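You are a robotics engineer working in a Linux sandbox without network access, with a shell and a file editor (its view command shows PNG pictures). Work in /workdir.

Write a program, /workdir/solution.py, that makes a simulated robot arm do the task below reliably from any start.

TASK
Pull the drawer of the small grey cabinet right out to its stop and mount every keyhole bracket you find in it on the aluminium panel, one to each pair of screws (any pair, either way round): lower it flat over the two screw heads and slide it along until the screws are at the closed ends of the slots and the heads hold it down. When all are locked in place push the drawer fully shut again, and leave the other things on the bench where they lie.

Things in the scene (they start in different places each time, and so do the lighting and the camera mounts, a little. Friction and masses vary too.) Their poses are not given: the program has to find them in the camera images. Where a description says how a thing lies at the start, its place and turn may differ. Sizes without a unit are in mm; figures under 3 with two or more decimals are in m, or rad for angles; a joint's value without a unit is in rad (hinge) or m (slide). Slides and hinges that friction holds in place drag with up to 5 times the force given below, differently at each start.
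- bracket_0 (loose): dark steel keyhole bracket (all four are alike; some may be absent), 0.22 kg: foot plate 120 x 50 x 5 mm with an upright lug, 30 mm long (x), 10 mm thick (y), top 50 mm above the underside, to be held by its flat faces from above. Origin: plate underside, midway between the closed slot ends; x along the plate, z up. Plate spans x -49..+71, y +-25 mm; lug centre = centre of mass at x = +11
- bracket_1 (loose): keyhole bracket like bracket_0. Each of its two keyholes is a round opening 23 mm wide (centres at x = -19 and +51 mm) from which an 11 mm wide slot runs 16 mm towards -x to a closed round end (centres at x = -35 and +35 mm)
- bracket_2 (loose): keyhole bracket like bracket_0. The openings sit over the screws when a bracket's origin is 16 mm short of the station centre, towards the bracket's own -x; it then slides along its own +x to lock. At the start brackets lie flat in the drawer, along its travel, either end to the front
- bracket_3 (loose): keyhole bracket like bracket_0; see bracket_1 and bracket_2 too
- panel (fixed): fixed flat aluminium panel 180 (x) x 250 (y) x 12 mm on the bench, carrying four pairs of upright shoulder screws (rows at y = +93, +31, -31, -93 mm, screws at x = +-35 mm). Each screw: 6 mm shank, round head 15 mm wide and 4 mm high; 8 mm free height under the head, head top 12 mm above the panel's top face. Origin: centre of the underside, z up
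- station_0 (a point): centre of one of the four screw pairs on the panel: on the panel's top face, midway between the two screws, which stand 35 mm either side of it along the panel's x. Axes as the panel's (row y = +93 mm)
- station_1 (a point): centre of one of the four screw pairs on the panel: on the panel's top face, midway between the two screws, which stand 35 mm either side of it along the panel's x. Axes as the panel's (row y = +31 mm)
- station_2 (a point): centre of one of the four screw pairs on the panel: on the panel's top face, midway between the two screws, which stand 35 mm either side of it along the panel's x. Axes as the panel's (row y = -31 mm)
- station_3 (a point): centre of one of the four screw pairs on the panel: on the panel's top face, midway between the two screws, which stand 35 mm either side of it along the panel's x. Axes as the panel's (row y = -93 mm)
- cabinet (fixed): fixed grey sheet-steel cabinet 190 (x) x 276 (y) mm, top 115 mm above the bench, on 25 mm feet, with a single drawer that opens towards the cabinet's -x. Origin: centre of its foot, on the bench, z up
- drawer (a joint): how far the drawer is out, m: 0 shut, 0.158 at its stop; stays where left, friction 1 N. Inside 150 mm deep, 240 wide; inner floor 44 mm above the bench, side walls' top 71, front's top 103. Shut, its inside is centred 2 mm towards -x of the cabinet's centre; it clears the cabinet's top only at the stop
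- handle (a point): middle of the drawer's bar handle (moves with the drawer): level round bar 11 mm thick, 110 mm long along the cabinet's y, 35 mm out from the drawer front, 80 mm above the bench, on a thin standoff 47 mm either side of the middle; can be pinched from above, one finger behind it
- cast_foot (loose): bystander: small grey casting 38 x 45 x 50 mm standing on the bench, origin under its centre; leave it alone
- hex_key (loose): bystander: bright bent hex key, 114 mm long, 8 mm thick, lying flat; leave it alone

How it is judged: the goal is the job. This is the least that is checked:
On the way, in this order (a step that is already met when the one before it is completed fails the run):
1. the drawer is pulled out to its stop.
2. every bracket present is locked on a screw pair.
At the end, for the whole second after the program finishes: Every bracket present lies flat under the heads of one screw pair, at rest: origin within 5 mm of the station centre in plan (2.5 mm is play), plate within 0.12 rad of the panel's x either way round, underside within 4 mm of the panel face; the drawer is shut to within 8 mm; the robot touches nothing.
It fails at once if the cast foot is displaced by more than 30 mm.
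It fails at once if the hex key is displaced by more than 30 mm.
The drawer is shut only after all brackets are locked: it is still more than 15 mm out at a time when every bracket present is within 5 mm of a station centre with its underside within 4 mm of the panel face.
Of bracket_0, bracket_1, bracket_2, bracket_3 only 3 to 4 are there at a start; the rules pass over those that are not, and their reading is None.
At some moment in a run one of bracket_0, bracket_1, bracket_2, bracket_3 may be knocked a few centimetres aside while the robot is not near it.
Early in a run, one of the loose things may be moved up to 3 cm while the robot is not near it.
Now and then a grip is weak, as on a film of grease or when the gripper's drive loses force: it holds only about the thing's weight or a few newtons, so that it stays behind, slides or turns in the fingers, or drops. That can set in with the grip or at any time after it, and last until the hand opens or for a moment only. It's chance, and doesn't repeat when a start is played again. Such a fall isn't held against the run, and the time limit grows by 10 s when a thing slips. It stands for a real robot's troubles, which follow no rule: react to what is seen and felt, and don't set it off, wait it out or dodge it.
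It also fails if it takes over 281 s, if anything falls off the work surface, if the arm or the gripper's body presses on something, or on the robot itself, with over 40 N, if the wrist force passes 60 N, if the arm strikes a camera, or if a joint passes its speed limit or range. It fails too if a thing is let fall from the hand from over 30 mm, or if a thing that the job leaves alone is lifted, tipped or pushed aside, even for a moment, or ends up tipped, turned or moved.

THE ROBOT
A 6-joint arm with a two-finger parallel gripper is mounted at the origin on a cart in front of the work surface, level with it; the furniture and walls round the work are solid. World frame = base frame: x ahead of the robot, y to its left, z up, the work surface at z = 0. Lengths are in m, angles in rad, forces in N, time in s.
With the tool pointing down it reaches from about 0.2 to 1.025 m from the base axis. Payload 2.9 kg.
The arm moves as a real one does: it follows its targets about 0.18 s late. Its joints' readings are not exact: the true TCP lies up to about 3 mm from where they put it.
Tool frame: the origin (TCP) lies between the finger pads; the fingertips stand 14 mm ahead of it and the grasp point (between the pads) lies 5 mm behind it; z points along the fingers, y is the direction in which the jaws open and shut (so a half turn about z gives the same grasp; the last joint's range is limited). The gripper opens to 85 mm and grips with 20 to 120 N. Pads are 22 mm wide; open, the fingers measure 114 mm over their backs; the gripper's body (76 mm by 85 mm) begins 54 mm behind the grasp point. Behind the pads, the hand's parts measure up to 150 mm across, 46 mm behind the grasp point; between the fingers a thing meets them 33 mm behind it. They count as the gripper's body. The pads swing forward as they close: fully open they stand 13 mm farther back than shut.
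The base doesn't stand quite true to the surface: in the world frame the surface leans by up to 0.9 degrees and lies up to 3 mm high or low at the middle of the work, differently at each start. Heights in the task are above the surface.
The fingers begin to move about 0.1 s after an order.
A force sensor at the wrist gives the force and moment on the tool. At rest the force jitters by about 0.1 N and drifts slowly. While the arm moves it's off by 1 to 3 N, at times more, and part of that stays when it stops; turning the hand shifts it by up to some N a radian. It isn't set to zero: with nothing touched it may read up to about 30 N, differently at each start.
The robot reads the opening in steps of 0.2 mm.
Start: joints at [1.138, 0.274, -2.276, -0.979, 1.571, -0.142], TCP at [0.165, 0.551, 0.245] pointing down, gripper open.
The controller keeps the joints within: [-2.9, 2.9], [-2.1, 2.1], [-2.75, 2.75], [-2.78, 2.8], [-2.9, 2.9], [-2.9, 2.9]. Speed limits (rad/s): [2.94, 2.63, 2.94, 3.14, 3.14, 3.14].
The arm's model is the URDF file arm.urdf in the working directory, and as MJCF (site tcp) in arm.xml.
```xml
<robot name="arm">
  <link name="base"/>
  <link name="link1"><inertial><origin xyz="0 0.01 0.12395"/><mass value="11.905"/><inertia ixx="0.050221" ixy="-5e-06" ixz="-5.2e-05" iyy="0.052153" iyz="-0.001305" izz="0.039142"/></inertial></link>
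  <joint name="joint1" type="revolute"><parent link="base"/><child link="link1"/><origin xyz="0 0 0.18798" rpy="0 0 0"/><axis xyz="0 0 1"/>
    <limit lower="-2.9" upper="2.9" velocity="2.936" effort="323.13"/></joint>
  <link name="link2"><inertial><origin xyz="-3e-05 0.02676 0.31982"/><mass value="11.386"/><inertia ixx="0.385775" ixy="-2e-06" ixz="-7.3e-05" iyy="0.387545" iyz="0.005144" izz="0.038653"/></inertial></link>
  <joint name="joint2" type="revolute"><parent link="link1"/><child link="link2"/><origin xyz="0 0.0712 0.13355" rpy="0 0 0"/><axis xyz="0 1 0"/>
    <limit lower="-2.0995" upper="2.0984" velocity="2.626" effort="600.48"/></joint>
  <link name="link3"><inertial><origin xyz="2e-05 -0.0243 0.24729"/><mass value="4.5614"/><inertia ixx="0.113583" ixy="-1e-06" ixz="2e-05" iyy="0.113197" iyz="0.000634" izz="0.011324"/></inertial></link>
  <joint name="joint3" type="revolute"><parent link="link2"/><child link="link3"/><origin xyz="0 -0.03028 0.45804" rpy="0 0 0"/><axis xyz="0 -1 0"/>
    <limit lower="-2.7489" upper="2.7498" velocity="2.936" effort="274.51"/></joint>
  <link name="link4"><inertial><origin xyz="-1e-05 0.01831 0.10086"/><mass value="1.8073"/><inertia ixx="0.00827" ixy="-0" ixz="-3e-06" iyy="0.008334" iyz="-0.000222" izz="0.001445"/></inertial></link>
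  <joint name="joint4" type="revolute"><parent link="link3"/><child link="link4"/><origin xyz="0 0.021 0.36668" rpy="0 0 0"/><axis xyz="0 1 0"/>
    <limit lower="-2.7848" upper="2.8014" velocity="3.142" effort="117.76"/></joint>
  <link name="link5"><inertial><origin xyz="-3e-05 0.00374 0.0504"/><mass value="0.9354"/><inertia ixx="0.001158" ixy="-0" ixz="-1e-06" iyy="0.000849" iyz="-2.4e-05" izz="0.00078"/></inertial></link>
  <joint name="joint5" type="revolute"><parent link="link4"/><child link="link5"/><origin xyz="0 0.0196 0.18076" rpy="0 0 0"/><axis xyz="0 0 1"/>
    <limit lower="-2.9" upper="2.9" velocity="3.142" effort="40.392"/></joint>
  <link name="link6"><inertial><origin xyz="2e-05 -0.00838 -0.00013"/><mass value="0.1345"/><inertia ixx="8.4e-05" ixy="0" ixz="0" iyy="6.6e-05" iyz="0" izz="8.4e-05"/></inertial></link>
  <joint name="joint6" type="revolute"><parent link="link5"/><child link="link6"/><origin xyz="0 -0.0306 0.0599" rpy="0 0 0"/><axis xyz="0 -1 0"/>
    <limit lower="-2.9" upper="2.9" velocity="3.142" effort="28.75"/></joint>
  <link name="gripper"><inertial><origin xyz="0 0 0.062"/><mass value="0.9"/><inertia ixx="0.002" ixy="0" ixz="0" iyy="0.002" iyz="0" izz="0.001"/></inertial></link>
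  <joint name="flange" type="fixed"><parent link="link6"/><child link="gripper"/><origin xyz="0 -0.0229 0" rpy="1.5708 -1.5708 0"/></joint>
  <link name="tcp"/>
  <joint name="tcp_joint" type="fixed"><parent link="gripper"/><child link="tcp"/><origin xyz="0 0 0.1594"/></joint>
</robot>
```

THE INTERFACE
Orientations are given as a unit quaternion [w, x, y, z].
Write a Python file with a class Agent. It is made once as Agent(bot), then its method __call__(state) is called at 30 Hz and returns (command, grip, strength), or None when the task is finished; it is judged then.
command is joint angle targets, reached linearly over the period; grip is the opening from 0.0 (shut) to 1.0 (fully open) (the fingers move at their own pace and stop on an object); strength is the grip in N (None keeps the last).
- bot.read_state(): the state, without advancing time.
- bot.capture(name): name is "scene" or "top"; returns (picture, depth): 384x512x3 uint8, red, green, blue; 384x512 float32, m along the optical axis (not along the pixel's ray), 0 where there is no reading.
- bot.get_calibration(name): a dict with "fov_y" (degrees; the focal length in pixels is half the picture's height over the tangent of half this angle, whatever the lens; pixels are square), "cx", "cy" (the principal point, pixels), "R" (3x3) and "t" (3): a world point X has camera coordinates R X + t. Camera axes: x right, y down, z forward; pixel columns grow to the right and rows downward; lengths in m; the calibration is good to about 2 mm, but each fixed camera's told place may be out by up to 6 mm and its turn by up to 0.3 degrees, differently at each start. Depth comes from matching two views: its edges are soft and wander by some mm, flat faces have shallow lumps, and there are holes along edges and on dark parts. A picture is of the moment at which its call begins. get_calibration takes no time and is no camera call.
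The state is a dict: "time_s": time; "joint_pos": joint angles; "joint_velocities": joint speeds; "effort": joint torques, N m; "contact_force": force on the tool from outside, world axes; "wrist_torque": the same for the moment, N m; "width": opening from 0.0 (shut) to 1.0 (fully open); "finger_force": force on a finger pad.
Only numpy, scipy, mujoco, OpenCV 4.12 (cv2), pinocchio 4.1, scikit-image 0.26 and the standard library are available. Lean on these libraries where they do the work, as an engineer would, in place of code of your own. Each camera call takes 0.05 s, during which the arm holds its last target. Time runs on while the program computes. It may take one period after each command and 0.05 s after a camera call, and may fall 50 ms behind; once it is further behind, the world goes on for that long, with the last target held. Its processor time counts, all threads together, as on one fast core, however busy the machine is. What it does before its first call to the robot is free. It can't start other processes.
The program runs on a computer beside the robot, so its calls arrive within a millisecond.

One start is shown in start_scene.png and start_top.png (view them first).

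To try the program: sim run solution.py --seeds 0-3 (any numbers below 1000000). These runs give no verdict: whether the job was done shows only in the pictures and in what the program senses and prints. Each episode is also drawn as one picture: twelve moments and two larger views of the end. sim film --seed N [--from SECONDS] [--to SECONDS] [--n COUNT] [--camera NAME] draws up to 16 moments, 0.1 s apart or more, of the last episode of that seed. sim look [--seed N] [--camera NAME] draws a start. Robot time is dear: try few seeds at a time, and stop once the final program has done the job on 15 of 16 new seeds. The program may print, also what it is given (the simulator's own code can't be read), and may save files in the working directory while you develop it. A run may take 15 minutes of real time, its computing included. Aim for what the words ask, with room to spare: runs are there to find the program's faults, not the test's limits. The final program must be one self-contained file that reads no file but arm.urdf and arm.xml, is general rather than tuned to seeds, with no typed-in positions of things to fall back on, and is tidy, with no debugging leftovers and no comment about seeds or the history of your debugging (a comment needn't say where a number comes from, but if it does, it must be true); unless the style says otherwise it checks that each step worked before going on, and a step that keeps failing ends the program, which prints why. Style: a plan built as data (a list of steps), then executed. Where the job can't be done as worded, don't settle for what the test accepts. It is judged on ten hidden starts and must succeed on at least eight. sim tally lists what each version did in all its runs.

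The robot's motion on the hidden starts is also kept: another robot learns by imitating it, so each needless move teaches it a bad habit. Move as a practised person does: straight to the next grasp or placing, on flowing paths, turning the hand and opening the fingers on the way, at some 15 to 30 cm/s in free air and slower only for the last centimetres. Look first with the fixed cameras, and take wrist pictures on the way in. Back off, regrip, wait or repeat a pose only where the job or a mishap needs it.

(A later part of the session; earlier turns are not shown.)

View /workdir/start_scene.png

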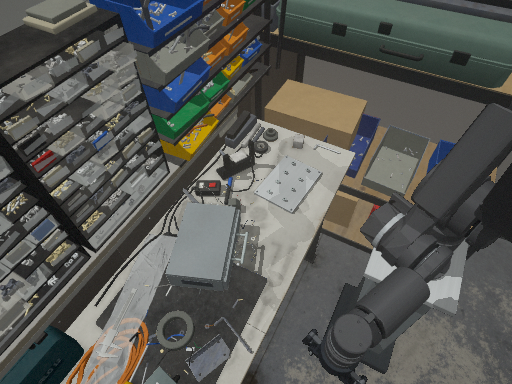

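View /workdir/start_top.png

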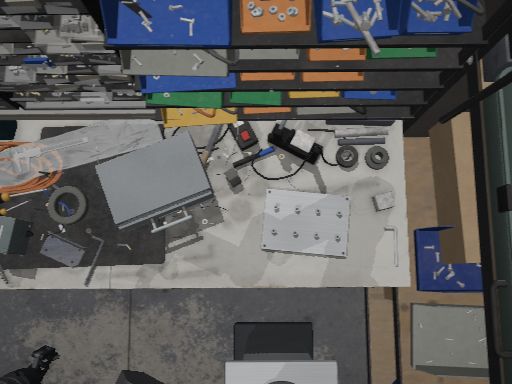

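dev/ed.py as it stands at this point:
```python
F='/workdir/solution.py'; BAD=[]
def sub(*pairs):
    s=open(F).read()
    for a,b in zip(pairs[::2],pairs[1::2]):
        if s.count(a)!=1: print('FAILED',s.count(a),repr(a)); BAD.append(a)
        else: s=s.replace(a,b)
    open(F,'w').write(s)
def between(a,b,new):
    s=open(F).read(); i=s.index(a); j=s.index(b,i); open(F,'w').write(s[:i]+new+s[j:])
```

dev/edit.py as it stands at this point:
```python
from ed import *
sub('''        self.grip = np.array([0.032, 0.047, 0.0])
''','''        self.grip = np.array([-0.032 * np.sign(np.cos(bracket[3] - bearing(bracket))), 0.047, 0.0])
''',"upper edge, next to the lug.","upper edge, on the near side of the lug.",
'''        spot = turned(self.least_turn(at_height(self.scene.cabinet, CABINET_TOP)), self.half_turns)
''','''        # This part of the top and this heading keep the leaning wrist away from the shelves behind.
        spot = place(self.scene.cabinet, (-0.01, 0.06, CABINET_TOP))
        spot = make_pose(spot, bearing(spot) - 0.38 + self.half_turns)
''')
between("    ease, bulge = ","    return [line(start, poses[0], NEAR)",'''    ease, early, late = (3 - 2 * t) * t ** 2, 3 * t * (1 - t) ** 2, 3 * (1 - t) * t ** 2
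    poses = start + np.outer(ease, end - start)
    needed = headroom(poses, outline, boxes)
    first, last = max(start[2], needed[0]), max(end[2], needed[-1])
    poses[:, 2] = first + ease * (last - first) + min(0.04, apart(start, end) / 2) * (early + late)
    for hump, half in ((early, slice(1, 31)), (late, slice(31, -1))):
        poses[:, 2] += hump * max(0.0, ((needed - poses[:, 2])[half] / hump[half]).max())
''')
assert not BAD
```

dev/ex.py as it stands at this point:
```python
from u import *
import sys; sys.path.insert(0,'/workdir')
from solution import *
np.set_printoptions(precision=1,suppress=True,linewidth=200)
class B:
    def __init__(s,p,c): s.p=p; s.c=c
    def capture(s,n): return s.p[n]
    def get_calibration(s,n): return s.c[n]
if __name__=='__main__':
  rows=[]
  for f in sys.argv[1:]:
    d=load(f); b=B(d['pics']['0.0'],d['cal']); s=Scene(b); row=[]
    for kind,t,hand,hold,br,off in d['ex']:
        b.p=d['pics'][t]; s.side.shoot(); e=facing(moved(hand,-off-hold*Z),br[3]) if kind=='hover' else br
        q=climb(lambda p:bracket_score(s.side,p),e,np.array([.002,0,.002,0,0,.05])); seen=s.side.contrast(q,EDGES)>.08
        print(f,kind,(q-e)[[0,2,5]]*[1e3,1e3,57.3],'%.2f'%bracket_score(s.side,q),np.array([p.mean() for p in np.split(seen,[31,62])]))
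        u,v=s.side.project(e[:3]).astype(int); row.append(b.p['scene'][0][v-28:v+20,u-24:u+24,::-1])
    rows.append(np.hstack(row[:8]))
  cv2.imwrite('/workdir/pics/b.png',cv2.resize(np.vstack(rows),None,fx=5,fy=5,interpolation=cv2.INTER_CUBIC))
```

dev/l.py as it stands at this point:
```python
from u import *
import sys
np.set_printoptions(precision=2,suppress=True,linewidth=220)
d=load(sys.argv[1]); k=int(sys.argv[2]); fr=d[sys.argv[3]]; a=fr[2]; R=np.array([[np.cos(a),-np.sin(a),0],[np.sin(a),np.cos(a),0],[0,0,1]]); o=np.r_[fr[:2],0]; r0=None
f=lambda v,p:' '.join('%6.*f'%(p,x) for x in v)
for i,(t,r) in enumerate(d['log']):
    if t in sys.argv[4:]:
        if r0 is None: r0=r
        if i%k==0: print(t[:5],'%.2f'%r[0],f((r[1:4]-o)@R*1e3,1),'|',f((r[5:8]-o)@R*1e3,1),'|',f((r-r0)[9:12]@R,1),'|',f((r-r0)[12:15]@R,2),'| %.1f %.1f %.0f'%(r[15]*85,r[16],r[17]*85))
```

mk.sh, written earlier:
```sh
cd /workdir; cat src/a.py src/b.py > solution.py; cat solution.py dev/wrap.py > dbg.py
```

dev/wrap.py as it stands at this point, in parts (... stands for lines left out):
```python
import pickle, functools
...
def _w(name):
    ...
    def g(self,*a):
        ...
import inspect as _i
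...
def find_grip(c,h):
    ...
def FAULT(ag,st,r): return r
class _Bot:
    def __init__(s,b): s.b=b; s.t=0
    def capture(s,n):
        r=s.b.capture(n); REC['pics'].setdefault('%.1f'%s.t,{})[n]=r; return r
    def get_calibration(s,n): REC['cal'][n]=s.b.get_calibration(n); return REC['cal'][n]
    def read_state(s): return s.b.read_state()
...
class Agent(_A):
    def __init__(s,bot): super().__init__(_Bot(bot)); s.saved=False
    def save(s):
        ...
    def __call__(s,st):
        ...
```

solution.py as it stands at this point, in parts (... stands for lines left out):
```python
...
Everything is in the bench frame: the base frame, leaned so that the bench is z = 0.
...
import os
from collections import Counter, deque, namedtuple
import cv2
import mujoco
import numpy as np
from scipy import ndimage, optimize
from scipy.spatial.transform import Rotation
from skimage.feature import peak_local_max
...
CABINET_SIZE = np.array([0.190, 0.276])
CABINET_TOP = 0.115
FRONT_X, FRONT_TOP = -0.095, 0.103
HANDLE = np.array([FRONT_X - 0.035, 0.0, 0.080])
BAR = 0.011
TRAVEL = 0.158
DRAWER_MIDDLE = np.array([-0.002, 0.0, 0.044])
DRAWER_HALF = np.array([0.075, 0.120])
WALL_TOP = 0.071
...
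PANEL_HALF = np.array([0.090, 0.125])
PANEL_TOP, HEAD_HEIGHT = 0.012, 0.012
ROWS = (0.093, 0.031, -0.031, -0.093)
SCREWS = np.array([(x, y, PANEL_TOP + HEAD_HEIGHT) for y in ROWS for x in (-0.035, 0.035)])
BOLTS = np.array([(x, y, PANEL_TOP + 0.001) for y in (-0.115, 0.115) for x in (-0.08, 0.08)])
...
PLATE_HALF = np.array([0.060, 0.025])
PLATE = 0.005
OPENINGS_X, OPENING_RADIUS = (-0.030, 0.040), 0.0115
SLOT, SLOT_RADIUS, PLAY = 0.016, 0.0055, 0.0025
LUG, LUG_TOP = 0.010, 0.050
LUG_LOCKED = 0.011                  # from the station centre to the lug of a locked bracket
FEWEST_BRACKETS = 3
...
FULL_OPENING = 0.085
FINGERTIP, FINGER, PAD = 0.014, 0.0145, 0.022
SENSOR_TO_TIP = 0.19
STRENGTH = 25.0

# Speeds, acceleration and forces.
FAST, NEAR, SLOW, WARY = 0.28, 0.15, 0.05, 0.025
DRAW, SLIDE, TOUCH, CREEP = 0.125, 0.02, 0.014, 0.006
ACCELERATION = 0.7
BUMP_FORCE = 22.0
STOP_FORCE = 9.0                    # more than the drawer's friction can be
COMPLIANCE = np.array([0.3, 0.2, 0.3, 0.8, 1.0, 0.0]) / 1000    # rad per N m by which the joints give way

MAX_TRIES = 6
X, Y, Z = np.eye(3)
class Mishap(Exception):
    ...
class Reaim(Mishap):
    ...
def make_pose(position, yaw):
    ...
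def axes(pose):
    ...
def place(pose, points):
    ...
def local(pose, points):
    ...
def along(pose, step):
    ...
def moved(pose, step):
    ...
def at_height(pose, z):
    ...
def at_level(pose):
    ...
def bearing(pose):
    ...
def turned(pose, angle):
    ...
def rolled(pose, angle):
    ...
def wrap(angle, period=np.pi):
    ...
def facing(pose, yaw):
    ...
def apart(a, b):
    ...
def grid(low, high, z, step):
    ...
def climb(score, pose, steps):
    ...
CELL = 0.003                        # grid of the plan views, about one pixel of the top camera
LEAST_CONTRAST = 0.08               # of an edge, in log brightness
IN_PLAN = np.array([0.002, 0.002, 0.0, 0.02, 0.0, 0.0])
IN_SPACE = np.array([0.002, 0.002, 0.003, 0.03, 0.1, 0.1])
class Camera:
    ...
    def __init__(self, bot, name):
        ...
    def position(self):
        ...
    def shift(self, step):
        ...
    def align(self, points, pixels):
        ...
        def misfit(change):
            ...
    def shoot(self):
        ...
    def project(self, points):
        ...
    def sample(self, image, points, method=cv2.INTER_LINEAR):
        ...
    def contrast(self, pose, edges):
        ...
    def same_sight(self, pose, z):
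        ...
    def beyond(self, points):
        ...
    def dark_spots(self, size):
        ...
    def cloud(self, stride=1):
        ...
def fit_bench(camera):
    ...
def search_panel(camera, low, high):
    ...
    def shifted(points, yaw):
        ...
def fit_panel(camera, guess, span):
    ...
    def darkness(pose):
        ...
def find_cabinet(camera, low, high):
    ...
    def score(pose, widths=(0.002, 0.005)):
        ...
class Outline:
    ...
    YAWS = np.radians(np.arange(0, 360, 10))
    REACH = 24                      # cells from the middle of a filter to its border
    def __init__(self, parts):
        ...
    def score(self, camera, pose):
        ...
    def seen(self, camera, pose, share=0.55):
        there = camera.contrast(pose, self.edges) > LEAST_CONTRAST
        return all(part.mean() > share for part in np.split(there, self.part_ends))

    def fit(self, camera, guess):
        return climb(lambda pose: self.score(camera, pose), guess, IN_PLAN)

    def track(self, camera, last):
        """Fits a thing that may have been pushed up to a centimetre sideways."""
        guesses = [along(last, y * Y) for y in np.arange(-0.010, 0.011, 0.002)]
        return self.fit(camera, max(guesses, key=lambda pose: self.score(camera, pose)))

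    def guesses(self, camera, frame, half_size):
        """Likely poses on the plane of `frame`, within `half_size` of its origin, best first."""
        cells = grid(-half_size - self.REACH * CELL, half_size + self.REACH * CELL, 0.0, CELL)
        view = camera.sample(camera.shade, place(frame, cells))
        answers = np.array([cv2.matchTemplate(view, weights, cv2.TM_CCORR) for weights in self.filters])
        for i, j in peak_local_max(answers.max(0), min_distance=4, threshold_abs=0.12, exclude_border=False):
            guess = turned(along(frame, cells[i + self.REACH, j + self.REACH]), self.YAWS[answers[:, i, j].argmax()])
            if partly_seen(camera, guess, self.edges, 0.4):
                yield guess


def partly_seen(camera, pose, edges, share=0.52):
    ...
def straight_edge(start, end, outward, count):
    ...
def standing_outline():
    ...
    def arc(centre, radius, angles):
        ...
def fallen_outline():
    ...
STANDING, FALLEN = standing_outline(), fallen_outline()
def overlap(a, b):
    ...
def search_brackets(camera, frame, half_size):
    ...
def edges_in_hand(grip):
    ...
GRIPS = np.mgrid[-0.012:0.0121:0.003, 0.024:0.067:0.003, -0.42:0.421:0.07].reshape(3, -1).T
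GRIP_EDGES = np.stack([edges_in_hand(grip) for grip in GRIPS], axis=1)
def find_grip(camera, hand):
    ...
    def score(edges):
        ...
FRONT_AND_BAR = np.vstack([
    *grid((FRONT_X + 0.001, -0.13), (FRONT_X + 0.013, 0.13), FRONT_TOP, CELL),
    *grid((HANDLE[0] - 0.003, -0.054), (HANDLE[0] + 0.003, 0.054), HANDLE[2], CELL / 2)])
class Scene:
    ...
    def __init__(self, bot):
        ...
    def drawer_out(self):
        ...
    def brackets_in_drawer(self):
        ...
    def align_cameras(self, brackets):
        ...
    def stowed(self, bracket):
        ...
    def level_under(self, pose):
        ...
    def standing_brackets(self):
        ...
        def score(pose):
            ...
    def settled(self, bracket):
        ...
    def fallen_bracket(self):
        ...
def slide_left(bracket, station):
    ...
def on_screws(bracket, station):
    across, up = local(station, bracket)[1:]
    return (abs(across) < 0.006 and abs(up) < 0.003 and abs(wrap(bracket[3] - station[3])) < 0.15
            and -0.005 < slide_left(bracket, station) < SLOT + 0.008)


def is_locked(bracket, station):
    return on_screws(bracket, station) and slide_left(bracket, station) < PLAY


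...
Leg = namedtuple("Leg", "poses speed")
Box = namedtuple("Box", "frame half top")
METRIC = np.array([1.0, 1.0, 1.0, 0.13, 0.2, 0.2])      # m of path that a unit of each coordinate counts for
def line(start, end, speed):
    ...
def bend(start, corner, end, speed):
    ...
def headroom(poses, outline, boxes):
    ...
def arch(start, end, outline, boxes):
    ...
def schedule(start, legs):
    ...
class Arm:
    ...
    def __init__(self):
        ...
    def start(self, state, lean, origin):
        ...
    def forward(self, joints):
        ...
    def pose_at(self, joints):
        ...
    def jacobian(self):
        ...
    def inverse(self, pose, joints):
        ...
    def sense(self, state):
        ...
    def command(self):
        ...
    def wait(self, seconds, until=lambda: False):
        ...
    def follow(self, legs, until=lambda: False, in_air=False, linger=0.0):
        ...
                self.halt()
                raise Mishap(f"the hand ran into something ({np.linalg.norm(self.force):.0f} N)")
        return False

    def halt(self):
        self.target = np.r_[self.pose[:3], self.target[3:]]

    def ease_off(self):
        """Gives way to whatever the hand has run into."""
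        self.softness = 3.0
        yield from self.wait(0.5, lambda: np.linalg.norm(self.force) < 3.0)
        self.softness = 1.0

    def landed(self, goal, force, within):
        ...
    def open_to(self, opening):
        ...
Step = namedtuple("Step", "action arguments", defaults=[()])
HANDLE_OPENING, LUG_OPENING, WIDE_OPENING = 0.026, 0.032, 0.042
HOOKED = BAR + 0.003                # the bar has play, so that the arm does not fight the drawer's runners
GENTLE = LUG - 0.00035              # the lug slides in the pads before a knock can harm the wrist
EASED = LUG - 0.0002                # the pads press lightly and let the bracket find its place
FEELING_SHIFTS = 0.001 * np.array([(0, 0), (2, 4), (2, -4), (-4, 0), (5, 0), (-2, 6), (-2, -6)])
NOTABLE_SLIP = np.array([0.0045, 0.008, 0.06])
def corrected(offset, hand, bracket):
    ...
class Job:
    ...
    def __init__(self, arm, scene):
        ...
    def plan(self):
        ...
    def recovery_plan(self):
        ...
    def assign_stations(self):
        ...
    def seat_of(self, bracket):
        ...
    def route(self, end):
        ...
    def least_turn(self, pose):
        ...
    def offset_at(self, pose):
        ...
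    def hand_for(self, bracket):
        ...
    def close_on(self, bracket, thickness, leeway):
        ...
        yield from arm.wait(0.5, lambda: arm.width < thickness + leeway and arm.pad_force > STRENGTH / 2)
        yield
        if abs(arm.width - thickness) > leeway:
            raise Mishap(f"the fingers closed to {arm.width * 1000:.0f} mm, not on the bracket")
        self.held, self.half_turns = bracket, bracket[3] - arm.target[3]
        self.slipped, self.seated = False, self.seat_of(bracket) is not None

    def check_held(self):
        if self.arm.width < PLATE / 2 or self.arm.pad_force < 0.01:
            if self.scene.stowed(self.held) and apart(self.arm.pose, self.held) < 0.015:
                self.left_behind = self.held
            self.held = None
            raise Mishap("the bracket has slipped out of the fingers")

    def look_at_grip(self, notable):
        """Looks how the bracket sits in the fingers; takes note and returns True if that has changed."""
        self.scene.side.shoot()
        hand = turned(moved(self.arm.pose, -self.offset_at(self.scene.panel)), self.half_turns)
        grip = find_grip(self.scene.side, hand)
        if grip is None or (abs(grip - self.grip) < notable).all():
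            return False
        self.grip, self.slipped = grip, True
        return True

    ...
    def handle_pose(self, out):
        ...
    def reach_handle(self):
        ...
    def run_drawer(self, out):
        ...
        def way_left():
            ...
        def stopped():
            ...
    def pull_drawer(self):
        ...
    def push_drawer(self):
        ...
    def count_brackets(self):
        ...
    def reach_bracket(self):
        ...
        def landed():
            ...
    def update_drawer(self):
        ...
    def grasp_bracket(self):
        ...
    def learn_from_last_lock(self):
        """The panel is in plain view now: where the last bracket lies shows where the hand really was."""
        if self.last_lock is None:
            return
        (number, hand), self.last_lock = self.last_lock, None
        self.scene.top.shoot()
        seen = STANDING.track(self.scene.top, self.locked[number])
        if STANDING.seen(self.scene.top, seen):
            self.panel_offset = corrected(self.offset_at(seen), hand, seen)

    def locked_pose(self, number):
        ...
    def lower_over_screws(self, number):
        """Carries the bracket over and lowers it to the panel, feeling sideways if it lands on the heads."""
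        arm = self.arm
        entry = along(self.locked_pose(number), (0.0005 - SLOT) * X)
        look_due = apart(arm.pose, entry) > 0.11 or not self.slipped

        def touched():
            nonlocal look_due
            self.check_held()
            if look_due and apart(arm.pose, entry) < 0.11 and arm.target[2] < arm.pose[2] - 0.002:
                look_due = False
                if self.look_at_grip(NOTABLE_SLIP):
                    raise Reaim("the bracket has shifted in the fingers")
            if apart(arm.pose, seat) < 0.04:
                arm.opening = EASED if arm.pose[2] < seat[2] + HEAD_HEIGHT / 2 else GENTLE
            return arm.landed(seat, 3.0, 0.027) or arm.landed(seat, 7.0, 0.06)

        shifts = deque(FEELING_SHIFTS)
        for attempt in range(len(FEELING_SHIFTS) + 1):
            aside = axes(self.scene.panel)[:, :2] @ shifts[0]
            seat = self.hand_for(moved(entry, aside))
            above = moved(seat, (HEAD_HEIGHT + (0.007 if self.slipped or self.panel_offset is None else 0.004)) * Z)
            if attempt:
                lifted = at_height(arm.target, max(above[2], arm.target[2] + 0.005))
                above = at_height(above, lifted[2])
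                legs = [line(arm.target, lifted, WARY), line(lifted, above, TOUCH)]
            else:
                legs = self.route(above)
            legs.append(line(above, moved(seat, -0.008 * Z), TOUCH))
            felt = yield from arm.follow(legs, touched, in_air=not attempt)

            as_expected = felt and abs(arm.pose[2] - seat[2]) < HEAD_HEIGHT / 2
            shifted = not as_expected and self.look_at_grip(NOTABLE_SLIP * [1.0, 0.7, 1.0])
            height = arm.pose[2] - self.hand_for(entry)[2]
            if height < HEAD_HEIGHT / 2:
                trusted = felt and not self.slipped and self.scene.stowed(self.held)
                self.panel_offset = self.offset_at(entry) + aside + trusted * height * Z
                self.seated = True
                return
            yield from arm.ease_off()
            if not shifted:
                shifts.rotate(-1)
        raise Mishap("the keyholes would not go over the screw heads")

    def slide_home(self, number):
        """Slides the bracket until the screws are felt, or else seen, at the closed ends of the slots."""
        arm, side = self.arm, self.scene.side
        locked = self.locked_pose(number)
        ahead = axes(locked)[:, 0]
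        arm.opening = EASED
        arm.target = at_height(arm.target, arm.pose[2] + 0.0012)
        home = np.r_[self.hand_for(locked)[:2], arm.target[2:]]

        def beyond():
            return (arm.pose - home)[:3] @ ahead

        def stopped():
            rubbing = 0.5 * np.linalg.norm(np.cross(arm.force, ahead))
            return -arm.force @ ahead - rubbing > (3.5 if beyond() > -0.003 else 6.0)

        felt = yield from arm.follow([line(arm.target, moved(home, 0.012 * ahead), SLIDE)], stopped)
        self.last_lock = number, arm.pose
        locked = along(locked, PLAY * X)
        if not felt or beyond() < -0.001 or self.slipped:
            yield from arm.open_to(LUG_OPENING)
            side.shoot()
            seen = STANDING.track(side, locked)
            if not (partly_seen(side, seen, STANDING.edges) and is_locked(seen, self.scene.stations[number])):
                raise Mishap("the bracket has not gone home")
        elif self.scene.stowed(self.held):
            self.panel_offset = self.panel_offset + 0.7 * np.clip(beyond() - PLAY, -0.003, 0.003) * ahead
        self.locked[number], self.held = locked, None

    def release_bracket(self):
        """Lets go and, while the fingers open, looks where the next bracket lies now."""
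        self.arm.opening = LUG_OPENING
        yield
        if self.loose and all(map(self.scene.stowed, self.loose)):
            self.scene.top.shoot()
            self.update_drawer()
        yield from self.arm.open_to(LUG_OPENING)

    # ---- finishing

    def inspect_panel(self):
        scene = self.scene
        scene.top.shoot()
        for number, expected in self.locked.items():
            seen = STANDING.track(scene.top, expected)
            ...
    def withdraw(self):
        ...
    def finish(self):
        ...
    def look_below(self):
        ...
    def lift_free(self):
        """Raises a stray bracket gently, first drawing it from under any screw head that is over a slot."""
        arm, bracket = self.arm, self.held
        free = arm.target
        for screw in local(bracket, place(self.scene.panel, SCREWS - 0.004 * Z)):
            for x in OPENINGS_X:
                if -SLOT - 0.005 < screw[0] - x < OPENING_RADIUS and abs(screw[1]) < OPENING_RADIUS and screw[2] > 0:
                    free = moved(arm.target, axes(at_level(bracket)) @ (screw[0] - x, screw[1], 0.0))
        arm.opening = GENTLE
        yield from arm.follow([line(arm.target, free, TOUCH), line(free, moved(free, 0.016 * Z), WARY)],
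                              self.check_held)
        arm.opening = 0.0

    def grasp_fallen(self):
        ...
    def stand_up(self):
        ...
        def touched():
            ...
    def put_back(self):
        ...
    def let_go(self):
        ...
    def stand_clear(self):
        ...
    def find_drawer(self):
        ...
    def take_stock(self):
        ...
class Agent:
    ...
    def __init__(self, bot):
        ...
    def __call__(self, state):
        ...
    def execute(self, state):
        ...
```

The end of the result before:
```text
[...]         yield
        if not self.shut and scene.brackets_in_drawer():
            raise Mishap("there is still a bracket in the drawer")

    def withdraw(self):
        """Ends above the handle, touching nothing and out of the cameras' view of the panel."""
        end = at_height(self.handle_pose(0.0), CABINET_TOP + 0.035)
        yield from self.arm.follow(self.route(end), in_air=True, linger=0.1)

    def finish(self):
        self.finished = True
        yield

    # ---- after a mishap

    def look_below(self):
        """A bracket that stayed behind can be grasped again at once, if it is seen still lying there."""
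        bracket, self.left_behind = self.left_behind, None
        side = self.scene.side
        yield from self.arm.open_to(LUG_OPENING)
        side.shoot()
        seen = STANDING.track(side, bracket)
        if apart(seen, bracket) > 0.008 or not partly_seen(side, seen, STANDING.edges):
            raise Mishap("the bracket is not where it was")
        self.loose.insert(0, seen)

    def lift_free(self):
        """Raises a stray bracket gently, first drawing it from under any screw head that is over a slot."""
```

```bash
cd /workdir/dev; cat > edit.py <<'E'
from ed import *
between("    def slide_home","    def release_bracket",'''    def slide_home(self, number):
        """Slides the bracket until the screws are felt, or else seen, at the closed ends of the slots."""
        arm, side, station = self.arm, self.scene.side, self.scene.stations[number]
        locked = along(self.locked_pose(number), PLAY * X)
        ahead, across, _ = axes(locked).T
        home = np.r_[self.hand_for(locked)[:2], arm.pose[2] + 0.0012, arm.target[3:]]
        self.panel_offset = self.offset_at(station)
        arm.opening = EASED

        def beyond():
            return (arm.pose - home)[:3] @ ahead

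        def stopped():
            rubbing = 0.5 * np.linalg.norm(np.cross(arm.force, ahead))
            return -arm.force @ ahead - rubbing > (3.5 if beyond() > -0.005 else 6.0)

        for _ in range(3):
            start = moved(home, beyond() * ahead)
            if apart(start, arm.pose) > 0.002:
                yield from arm.follow([line(arm.target, moved(start, -0.001 * ahead), SLIDE)], linger=0.35)
            arm.target = start
            felt = yield from arm.follow([line(start, moved(home, 0.01 * ahead), SLIDE)], stopped)
            if felt and abs(beyond()) < 0.0035 and not self.slipped:
                self.panel_offset = self.panel_offset + self.scene.stowed(self.held) * 0.7 * beyond() * ahead
                break
            side.shoot()
            seen = STANDING.track(side, locked, behind=SLOT + 0.01)
            if not (partly_seen(side, seen, STANDING.edges) and on_screws(seen, station)):
                raise Mishap("the bracket is not on its screws")
            if slide_left(seen, station) < (PLAY if felt else 0.001):
                break
            # It has caught on the mouths of the slots or slid in the fingers: centre it and go on.
            aside = across * ((locked - seen)[:3] @ across)
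            self.panel_offset = self.panel_offset + aside / 2
            home[:2] = (arm.pose + locked - seen)[:2]
        else:
            raise Mishap("the bracket will not slide home")
        self.locked[number], self.held, self.last_lock = locked, None, (number, arm.pose)

''')
between("    def track(self","    def guesses",'''    def track(self, camera, last, behind=0.0):
        """Fits a thing that may lie up to a centimetre to either side of `last`, and so far behind it."""
        steps = grid((-behind, -0.01), (0.0, 0.01), 0.0, 0.002).reshape(-1, 1, 3)
        scores = camera.contrast(last, self.edges[:, None] + steps).clip(-0.2, 0.7).mean(1)
        return self.fit(camera, along(last, steps[scores.argmax(), 0]))

''')
between("    def check_held","    def look_at_grip",'''    def check_held(self):
        arm = self.arm
        if arm.width < PLATE / 2 or (arm.opening > 0.0 and arm.pad_force < 0.01):
            if self.scene.stowed(self.held) and apart(arm.pose, self.held) < 0.015:
                self.left_behind = self.held
            self.held = None
            arm.stop_sinking()
            raise Mishap("the bracket has slipped out of the fingers")

''')
sub("        self.grip, self.slipped = grip, True\n","        self.grip, self.slipped = grip, True\n        self.arm.stop_sinking()\n",
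"    def ease_off(",'''    def stop_sinking(self):
        self.target = at_height(self.target, max(self.target[2], self.pose[2]))

    def ease_off(''',"            if apart(arm.pose, seat) < 0.04:\n","            if apart(arm.pose, seat) < 0.012 and arm.pose[2] < seat[2] + 0.033:\n",
"            legs.append(line(above, moved(seat, -0.008 * Z), TOUCH))\n",'''            # A slight slant takes up the joints' friction in the direction of the slide to come.
            legs.append(line(above, moved(seat, axes(entry) @ (0.0045, 0.0, -0.008)), TOUCH))
''',"(0.0005 - SLOT) * X","-(SLOT + 0.0005) * X",
'''            as_expected = felt and abs(arm.pose[2] - seat[2]) < HEAD_HEIGHT / 2
            shifted = not as_expected and self.look_at_grip(NOTABLE_SLIP * [1.0, 0.7, 1.0])
''','''            # Stopped too high, it rests on the heads, unless it is seen to hang lower by about as much.
            surprise = abs(arm.pose[2] - seat[2])
            notable = (NOTABLE_SLIP[0], min(0.7 * surprise, 0.009), NOTABLE_SLIP[2])
            shifted = (not felt or surprise > HEAD_HEIGHT / 2) and self.look_at_grip(notable)
''',"            self.panel_offset = corrected(self.offset_at(seen), hand, seen)","            self.panel_offset = 0.4 * self.panel_offset + 0.6 * corrected(self.panel_offset, hand, seen)",
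"abs(across) < 0.006 and","abs(across) < 0.008 and","DRAW, SLIDE, TOUCH, CREEP = 0.125, 0.02,","DRAW, SLIDE, TOUCH, CREEP = 0.125, 0.018,",
"return on_screws(bracket, station) and slide_left(bracket, station) < PLAY","return (on_screws(bracket, station) and slide_left(bracket, station) < PLAY\n            and abs(local(station, bracket)[1]) < 0.005)",
"first drawing it from under any screw head that is over a slot.","first drawing it from under any screw head over its edge or a slot.")
between("        free = arm.target\n","        yield from arm.follow([line(arm.target, free",'''        shift = np.zeros(2)
        for x, y, z in local(bracket, place(self.scene.panel, SCREWS)):
            outside = (x, y) - np.clip((x, y), -PLATE_HALF, PLATE_HALF)
            gap = np.linalg.norm(outside)
            if z > PLATE and 0.0 < gap < 0.01:
                shift = outside * (gap - 0.01) / gap
            for opening in OPENINGS_X:
                if z > PLATE and -SLOT - 0.005 < x - opening < OPENING_RADIUS and abs(y) < OPENING_RADIUS:
                    shift = np.array([x - opening, y])
        free = moved(arm.target, axes(at_level(bracket))[:, :2] @ shift)
        arm.opening = EASED
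''')
assert not BAD
w=open('wrap.py').read().replace("[n]=r; return r","[n]=(r[0],r[1] if s.t<.1 else r[1][:1,:1].copy()); return r"); open('wrap.py','w').write(w)
E
python3 edit.py && cd .. && sh dev/mk.sh && sim run dbg.py --seeds 13-18 | grep -v 'grasp_bracket\]\|count_br.*\]\|drawn'
```

```text
seed 13: ran (49.52 s, 0.05 s of it while the program computed)
  peaks (forces smoothed over 0.04 s; joint_speed as a share of its limit): {'wrist_N': 29.06, 'joint_speed': 0.48}
  printed:
      [6.4 pull_drawer] doff [-3.6 -0.9  0. ] poff None w 14.0
         grip [-1.4 -1.   0. ]
      [12.9 lower_over_screws] poff [-3.9  0.1  2.4] h 2.4
      [14.0 slide_home] end [-0.1 -0.1 46.5]
         grip [ 0.5 -2.8 -0.1]
      [21.3 lower_over_screws] poff [-3.3  1.   1.9] h 1.9
      [22.4 slide_home] end [ 0.1 -0.  37.3]
      [26.7 lower_over_screws] poff [-3.   1.3  1.9] h 69.3
    26.7 s, lower_over_screws: the bracket has slipped out of the fingers.
         grip [ 2.  -0.3  0.5]
      [32.2 lower_over_screws] poff [-3.   1.3  0.7] h 0.7
      [33.4 slide_home] end [ 0.2  0.1 39.6]
         grip [-2.1  2.  -1.1]
      [40.5 lower_over_screws] poff [-3.3  1.4  1.2] h 1.2
      [41.6 slide_home] end [ 0.1  0.1 44. ]
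      [47.2 push_drawer] doff [-3.1  0.3  0. ]
      [48.2 inspect_panel]  3:[1.6 1.9] -1deg q0.91 2:[ 0.6 -0.7] -0deg q0.99 1:[1.5 0.1] -0deg q0.90 0:[0.8 0.2] -1deg q0.94
    Done: 4 brackets locked and the drawer shut.
      r13843 {'count_brackets': 27, 'slide_home': 30, 'release_bracket': 25, 'push_drawer': 24} q3min -2.655
seed 14: ran (38.85 s, 0.08 s of it while the program computed)
  peaks (forces smoothed over 0.04 s; joint_speed as a share of its limit): {'wrist_N': 23.89, 'joint_speed': 0.53}
  printed:
      [6.2 pull_drawer] doff [-1.1 -0.4  0. ] poff None w 14.0
         grip [0.3 1.1 0.2]
      [12.6 lower_over_screws] poff [ 0.9 -5.7  2.7] h 2.7
      [13.8 slide_home] end [ 0.1  0.4 48.1]
         grip [0.4 4.4 0.3]
      [20.9 lower_over_screws] poff [ 0.6 -5.4  8.7] h 8.7
      [22.1 slide_home] end [ 0.2  0.  39.4]
         grip [ 0.1 -8.2  0. ]
      [27.6 lower_over_screws] poff [ 0.  -5.2  8.7] h 112.7
    27.6 s, lower_over_screws: the bracket has shifted in the fingers.
      [29.9 lower_over_screws] poff [ 0.  -5.2  8.7] h 10.4
      [31.1 slide_home] end [ 0.2 -2.1 36.9]
      [36.6 push_drawer] doff [ 1.5 -5.4  0. ]
      [37.5 inspect_panel]  2:[0.4 1. ] -0deg q0.95 1:[0.4 0.6] -0deg q0.96 0:[ 1.7 -2.2] 0deg q0.90
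    Done: 3 brackets locked and the drawer shut.
      r7734 {'pull_drawer': 15, 'count_brackets': 22, 'slide_home': 27, 'release_bracket': 16, 'push_drawer': 20} q3min -2.667
seed 15: ran (50.03 s, 0.08 s of it while the program computed)
  peaks (forces smoothed over 0.04 s; joint_speed as a share of its limit): {'wrist_N': 26.16, 'joint_speed': 0.5}
  printed:
      [5.8 pull_drawer] doff [2.2 0.5 0. ] poff None w 14.0
      [9.2 lower_over_screws] poff None h 61.7
    9.2 s, lower_over_screws: the bracket has slipped out of the fingers.
         grip [2.8 5.1 0.8]
      [14.7 lower_over_screws] poff [ 2.9 -1.9  2.5] h 2.5
      [15.9 slide_home] end [ 0.2  0.4 48.7]
         grip [-1.4  8.6  1. ]
      [21.5 lower_over_screws] poff [ 2.5 -2.3  2.5] h 79.6
    21.5 s, lower_over_screws: the bracket has shifted in the fingers.
      [23.9 lower_over_screws] poff [ 2.5 -2.3  2.5] h 0.9
      [25.1 slide_home] end [ 0.1 -0.  43.5]
         grip [0.6 2.7 0.3]
      [32.6 lower_over_screws] poff [ 2.5 -2.2  2.6] h 2.6
      [33.7 slide_home] end [-0.3  0.1 40.5]
         grip [-1.8  2.4 -0.2]
      [41.0 lower_over_screws] poff [ 3.3 -2.2  2.3] h 2.3
      [42.2 slide_home] end [ 0.1  0.1 45.7]
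      [47.8 push_drawer] doff [ 3.4 -1.8  0. ]
      [48.7 inspect_panel]  3:[ 1.1 -0.3] 0deg q0.90 2:[ 1.3 -2. ] 1deg q0.94 1:[1.  0.2] -0deg q0.90 0:[0.6 0.2] 0deg q0.97
    Done: 4 brackets locked and the drawer shut.
      r35012 {'count_brackets': 24, 'slide_home': 22, 'release_bracket': 15, 'push_drawer': 20} q3min -2.576
seed 16: ran (70.77 s, 0.78 s of it while the program computed)
  peaks (forces smoothed over 0.04 s; joint_speed as a share of its limit): {'wrist_N': 35.02, 'joint_speed': 0.47}
  printed:
      [5.8 pull_drawer] doff [2.7 0.8 0. ] poff None w 14.0
         grip [  0.3 -12.4   1.1]
      [10.7 lower_over_screws] poff None h 101.4
    10.7 s, lower_over_screws: the bracket has shifted in the fingers.
         grip [-0.9  0.1  1.7]
         grip [-1.7 -0.5  0.9]
         grip [-0.4 -0.9  2.6]
         grip [-1.8  0.9  0.7]
         grip [-1.   0.5  2.3]
         grip [-1.   1.4  1.5]
         grip [-0.9  2.9  2. ]
         grip [-1.5  4.2  1.8]
      [24.1 lower_over_screws] poff None h 17.7
    24.1 s, lower_over_screws: the keyholes would not go over the screw heads.
      [28.6 take_stock] locked [] loose [[528, 246, 44, 195, 0, 0], [501, 358, 44, 197, 0, 0], [484, 415, 44, 16, 0, 0]]
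         grip [ -0.4 -11.3   0.8]
      [33.3 lower_over_screws] poff None h 98.6
    33.3 s, lower_over_screws: the bracket has shifted in the fingers.
         grip [-1.4 -0.4  0.6]
         grip [-1.4 -0.8  2.1]
         grip [-1.9 -1.   0.6]
         grip [-1.9  2.1  0.6]
         grip [-1.8  0.6  2.2]
         grip [-1.6  2.2  0.8]
         grip [-2.5  4.1  0.9]
         grip [-2.3  4.6  1.2]
      [47.1 lower_over_screws] poff None h 17.5
    47.1 s, lower_over_screws: the keyholes would not go over the screw heads.
      [51.6 take_stock] locked [] loose [[526, 247, 44, 195, 0, 0], [503, 359, 44, 197, 0, 0], [486, 415, 44, 16, 0, 0]]
         grip [ -0.1 -12.    1.3]
      [56.2 lower_over_screws] poff None h 99.0
    56.2 s, lower_over_screws: the bracket has shifted in the fingers.
         grip [-1.   0.1  1.2]
         grip [-1.5 -0.3  1.5]
         grip [-0.9 -0.3  1.7]
         grip [-1.8  1.4  0.9]
         grip [-1.8  0.8  2.2]
         grip [-1.6  1.7  1.4]
         grip [-2.3  4.   1.2]
         grip [-2.5  4.8  1.1]
      [69.5 lower_over_screws] poff None h 18.0
    69.5 s, lower_over_screws: the keyholes would not go over the screw heads.
    Giving up: lower_over_screws has failed 6 times.
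      r41582 {'count_brackets': 24, 'lower_over_screws': 40, 'let_go': 20} q3min -2.614
seed 17: ran (65.3 s, 0.45 s of it while the program computed)
  peaks (forces smoothed over 0.04 s; joint_speed as a share of its limit): {'wrist_N': 32.47, 'joint_speed': 0.57}
  printed:
      [6.1 pull_drawer] doff [-0.2 -0.   0. ] poff None w 14.0
         grip [-0.6  1.4  0.5]
      [12.6 lower_over_screws] poff [-0.2 -0.1  2.5] h 2.5
      [13.8 slide_home] end [-0.4  0.5 48.4]
         grip [-1.1 -1.7  0.1]
      [21.3 lower_over_screws] poff [ 0.7 -0.1  2.2] h 2.2
      [22.4 slide_home] end [-0.2 -2.3 37.1]
         grip [ 0.4 -2.1  1.2]
      [29.8 lower_over_screws] poff [ 0.3 -0.2  2.1] h 2.1
      [30.9 slide_home] end [-0.3 -0.1 39.3]
         grip [-0.9 -1.6 -0.1]
      [38.2 lower_over_screws] poff [ 1.1 -0.2  1.9] h 1.9
      [39.4 slide_home] end [-0.1 -2.1 43.7]
    42.3 s, inspect_panel: a mounted bracket does not look locked.
      [44.4 take_stock] locked [0, 3, 1] loose [[472, -100, 12, 12, 0, 0]]
    49.7 s, slide_home: the bracket will not slide home.
      [52.6 take_stock] locked [0, 3, 1] loose [[480, -105, 12, 11, 0, 0]]
      [57.1 slide_home] end [-1.6 -0.6 38.2]
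      [63.0 push_drawer] doff [0.5 0.1 0. ]
      [64.0 inspect_panel]  0:[ 0.8 -2.1] -0deg q0.93 3:[2.2 0.3] 0deg q0.88 1:[ 2.1 -0.2] 0deg q0.90 2:[0.4 0.9] 3deg q0.92
    Done: 4 brackets locked and the drawer shut.
      r76641 {'pull_drawer': 14, 'count_brackets': 23, 'slide_home': 30, 'release_bracket': 25, 'let_go': 20, 'push_drawer': 21} q3min -2.705
seed 18: ran (37.82 s, 0.1 s of it while the program computed)
  peaks (forces smoothed over 0.04 s; joint_speed as a share of its limit): {'wrist_N': 26.73, 'joint_speed': 0.48}
  printed:
      [6.1 pull_drawer] doff [-1.2 -0.3  0. ] poff None w 14.0
         grip [1.  4.2 0.3]
      [12.4 lower_over_screws] poff [-1.  -1.1  2.3] h 2.3
      [13.6 slide_home] end [-0.1  0.1 46.4]
         grip [-0.4 -1.  -0.2]
      [20.4 lower_over_screws] poff [-0.6 -2.   1.9] h 1.9
      [21.6 slide_home] end [-0.  -2.8 37.5]
         grip [-0.9 -0.6 -0.8]
      [28.8 lower_over_screws] poff [-0.7 -2.2  2.1] h 2.1
      [29.9 slide_home] end [ 0.  -2.5 44. ]
      [35.6 push_drawer] doff [-0.2 -1.   0. ]
      [36.5 inspect_panel]  2:[ 1.1 -1.4] -1deg q0.92 1:[ 1.2 -2.6] 0deg q0.92 0:[ 1.5 -2.9] 0deg q0.92
    Done: 3 brackets locked and the drawer shut.
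      r10963 {'count_brackets': 25, 'slide_home': 25, 'release_bracket': 21, 'push_drawer': 23} q3min -2.684
6 run
```

```bash
cd /workdir/dev; cp ../data/r41582.pkl ../data/d41582.pkl; cat > gr.py <<'E'
from ex import *
rows=[]
for f in sys.argv[1:]:
    d=load(f); b=B(d['pics']['0.0'],d['cal']); s=Scene(b); ks=[k for k,p in d['pics'].items() if 'scene' in p]
    print(f,'quarrel',(s.lean@s.top.position+s.origin-Camera(b,'top').position)*1e3/.4)
    b.p=d['pics'][ks[1]]; s.top.shoot(); s.side.shoot(); L=s.brackets_in_drawer(); print('  pre',[local(p,STANDING.track(s.side,p))[:2]*1e3 for p in L]); s.align_cameras(L); p=L[0]; row=[]
    for k in ks[1:5]:
        b.p=d['pics'][k]; s.side.shoot(); p=STANDING.track(s.side,p); print('  ',k,local(L[0],p)*1e3,(s.side.contrast(p,STANDING.edges)>.08).mean().round(2))
        u,v=s.side.project(L[0][:3]).astype(int)-(30,30); im=cv2.resize(b.p['scene'][0][v:v+56,u:u+60,::-1],None,fx=8,fy=8,interpolation=cv2.INTER_CUBIC)
        for q in (s.side.project(place(p,STANDING.edges.mean(0)))-(u,v))*8+3.5: cv2.circle(im,tuple(q.round().astype(int).tolist()),1,(0,0,255),-1)
        row.append(im)
        if len(row)==3: break
    u,v=s.side.project(s.panel[:3]).astype(int)-(30,34); row.append(cv2.resize(d['pics'][ks[5]]['scene'][0][v:v+56,u:u+60,::-1],None,fx=8,fy=8,interpolation=cv2.INTER_CUBIC))
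    rows.append(np.hstack(row))
cv2.imwrite('/workdir/pics/b.png',np.vstack(rows[:3]))
E
python3 gr.py d41582 r7734 r35012; python3 l.py r76641 2 panel grasp_bracket slide_home | awk '$2>47&&$2<50'
```

View /workdir/pics/b.png

```text
d41582 quarrel [ 1.  24.7 -0.1]
  pre [array([ 0.8, 12.2]), array([ 1.4, 13.4]), array([ -0.9, -14.4])]
   5.9 [-0.9  2.7  0. ] 0.97
   8.5 [-1.   3.5  0. ] 0.79
   8.8 [-0.9 -1.   0. ] 0.9
r7734 quarrel [3.2 0.4 0.1]
  pre [array([-0.4, -1.5]), array([-0.3, -0.6]), array([ 0.3, -0.5])]
   6.2 [-0.  -1.2  0. ] 0.97
   8.8 [-0.1  0.3  0. ] 0.87
   9.0 [-0.8 -5.2  0. ] 0.96
r35012 quarrel [-4.3 -0.1 -0. ]
  pre [array([ 0. , -0.6]), array([0.6, 0.5]), array([0.1, 0.4]), array([ 1.2, -0.9])]
   5.9 [ 0.3 -0.7  0. ] 0.97
   8.4 [ 0.3 -0.2  0. ] 0.9
   8.7 [-0.  -2.1  0. ] 0.82
grasp 47.76   -5.1  -26.5   51.9 |   -5.3  -26.4   52.3 |    0.1    0.1   -0.7 |   0.01  -0.01  -0.02 | 32.0 0.0 0
grasp 47.83   -5.1  -26.5   51.9 |   -5.3  -26.4   51.7 |    0.2    0.0   -0.5 |   0.00  -0.01  -0.01 | 32.0 0.0 0
grasp 47.89   -5.1  -26.5   51.9 |   -5.2  -26.4   51.7 |    0.3    0.2   -0.6 |   0.01  -0.01  -0.01 | 23.6 0.0 0
grasp 47.96   -5.1  -26.5   51.9 |   -5.1  -26.4   51.8 |    0.2    0.2   -0.4 |  -0.00  -0.01  -0.00 | 13.8 0.0 0
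slide 48.02   -5.1  -26.8   51.9 |   -5.0  -26.5   52.0 |    0.4    0.2   -1.1 |  -0.05   0.02   0.00 | 9.5 28.6 10
slide 48.09   -5.3  -27.5   52.1 |   -5.0  -26.5   52.0 |    0.5    0.4   -0.5 |  -0.06   0.01  -0.00 | 9.5 28.7 10
slide 48.16   -5.5  -28.6   52.4 |   -5.1  -26.5   51.9 |    0.5    0.3   -0.6 |  -0.06   0.01  -0.01 | 9.5 28.7 10
slide 48.23   -5.7  -29.8   52.8 |   -5.1  -26.5   51.9 |    0.4    0.3   -2.3 |  -0.02   0.00  -0.00 | 9.8 8.6 10
slide 48.29   -5.9  -30.8   53.0 |   -5.0  -26.5   52.0 |    0.3    0.3   -2.2 |  -0.01  -0.01  -0.00 | 9.8 7.7 10
slide 48.36   -6.0  -31.3   53.2 |   -5.1  -26.5   52.0 |    0.4    0.7   -2.3 |   0.02  -0.01  -0.00 | 9.8 7.7 10
slide 48.42   -6.0  -31.3   53.2 |   -5.2  -27.3   52.0 |    0.4    0.5   -2.4 |   0.01   0.01  -0.01 | 9.8 7.7 10
slide 48.49   -6.0  -31.3   53.2 |   -5.3  -28.4   51.9 |    0.0    2.5   10.8 |   0.27  -0.03  -0.00 | 9.8 9.8 10
slide 48.56   -6.0  -31.3   53.2 |   -5.4  -29.5   51.9 |    0.4    3.0   11.0 |   0.26  -0.03   0.00 | 9.8 9.7 10
slide 48.62   -6.0  -31.3   53.2 |   -5.5  -30.0   51.9 |    1.1    2.3    8.8 |   0.21  -0.05   0.00 | 9.8 9.4 10
slide 48.69   -6.0  -31.3   53.2 |   -5.5  -30.2   51.9 |    1.1    1.8    8.1 |   0.17  -0.09   0.00 | 9.8 9.2 10
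slide 48.76   -4.7  -31.3   53.2 |   -5.6  -30.2   51.9 |    1.0    2.0    8.2 |   0.19  -0.10   0.00 | 9.8 9.2 10
slide 48.83   -4.1  -31.3   53.2 |   -5.5  -30.2   51.9 |    1.0    1.9    8.1 |   0.17  -0.09   0.01 | 9.8 9.2 10
slide 48.89   -3.0  -31.3   53.2 |   -5.4  -30.3   51.8 |   -4.1    2.5   22.4 |   0.31   0.69   0.01 | 9.8 11.3 10
slide 48.96   -1.8  -31.3   53.2 |   -4.8  -30.7   51.8 |   -3.1    1.6   16.7 |   0.15   0.52  -0.00 | 9.8 10.3 10
slide 49.02   -0.6  -31.3   53.2 |   -4.0  -31.1   51.8 |   -1.4    1.8    7.7 |   0.03   0.29  -0.02 | 9.8 8.9 10
slide 49.09    0.6  -31.3   53.2 |   -3.1  -31.6   51.8 |   -1.0    1.3    5.8 |   0.01   0.24  -0.02 | 9.8 8.6 10
slide 49.16    1.8  -31.3   53.2 |   -2.1  -32.2   51.8 |   -1.9    1.5   10.2 |   0.07   0.37  -0.02 | 9.8 9.3 10
slide 49.23    3.0  -31.3   53.2 |   -1.2  -32.8   51.8 |   -2.4    1.2   13.3 |   0.09   0.46  -0.00 | 9.8 9.7 10
slide 49.29    4.2  -31.3   53.2 |   -0.1  -33.3   51.8 |   -2.5    0.6   12.0 |   0.00   0.45  -0.01 | 9.8 9.6 10
slide 49.36    5.4  -31.3   53.2 |    1.0  -33.5   51.8 |   -2.4    0.1    9.4 |  -0.10   0.37  -0.02 | 9.8 9.2 10
slide 49.42    6.6  -31.3   53.2 |    2.1  -33.5   51.8 |  -11.0    4.8   17.0 |   0.64   2.07  -0.08 | 9.8 11.0 10
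slide 49.49    3.1  -31.4   53.2 |    2.8  -33.3   51.7 |  -18.1    5.5   22.7 |   0.90   3.24  -0.13 | 9.8 14.3 10
slide 49.66    3.7  -32.8   51.5 |    3.7  -32.8   51.5 |  -16.7    8.4   15.3 |   1.37   3.06  -0.21 | 9.8 16.6 10
slide 49.77    3.7  -32.8   51.5 |    3.7  -32.8   51.5 |  -15.7    9.4   15.8 |   1.54   2.86  -0.22 | 9.8 17.1 10
slide 49.84    3.7  -32.8   51.5 |    3.7  -32.9   51.5 |  -15.7    9.4   15.8 |   1.53   2.86  -0.22 | 9.8 17.1 10
slide 49.91    3.7  -32.8   51.5 |    3.8  -32.8   51.5 |  -16.3    9.3   13.0 |   1.53   2.98  -0.22 | 9.8 16.7 10
slide 49.98    3.7  -32.8   51.5 |    3.8  -32.9   51.5 |  -16.8    8.7    9.5 |   1.44   3.08  -0.21 | 9.8 16.3 10
```

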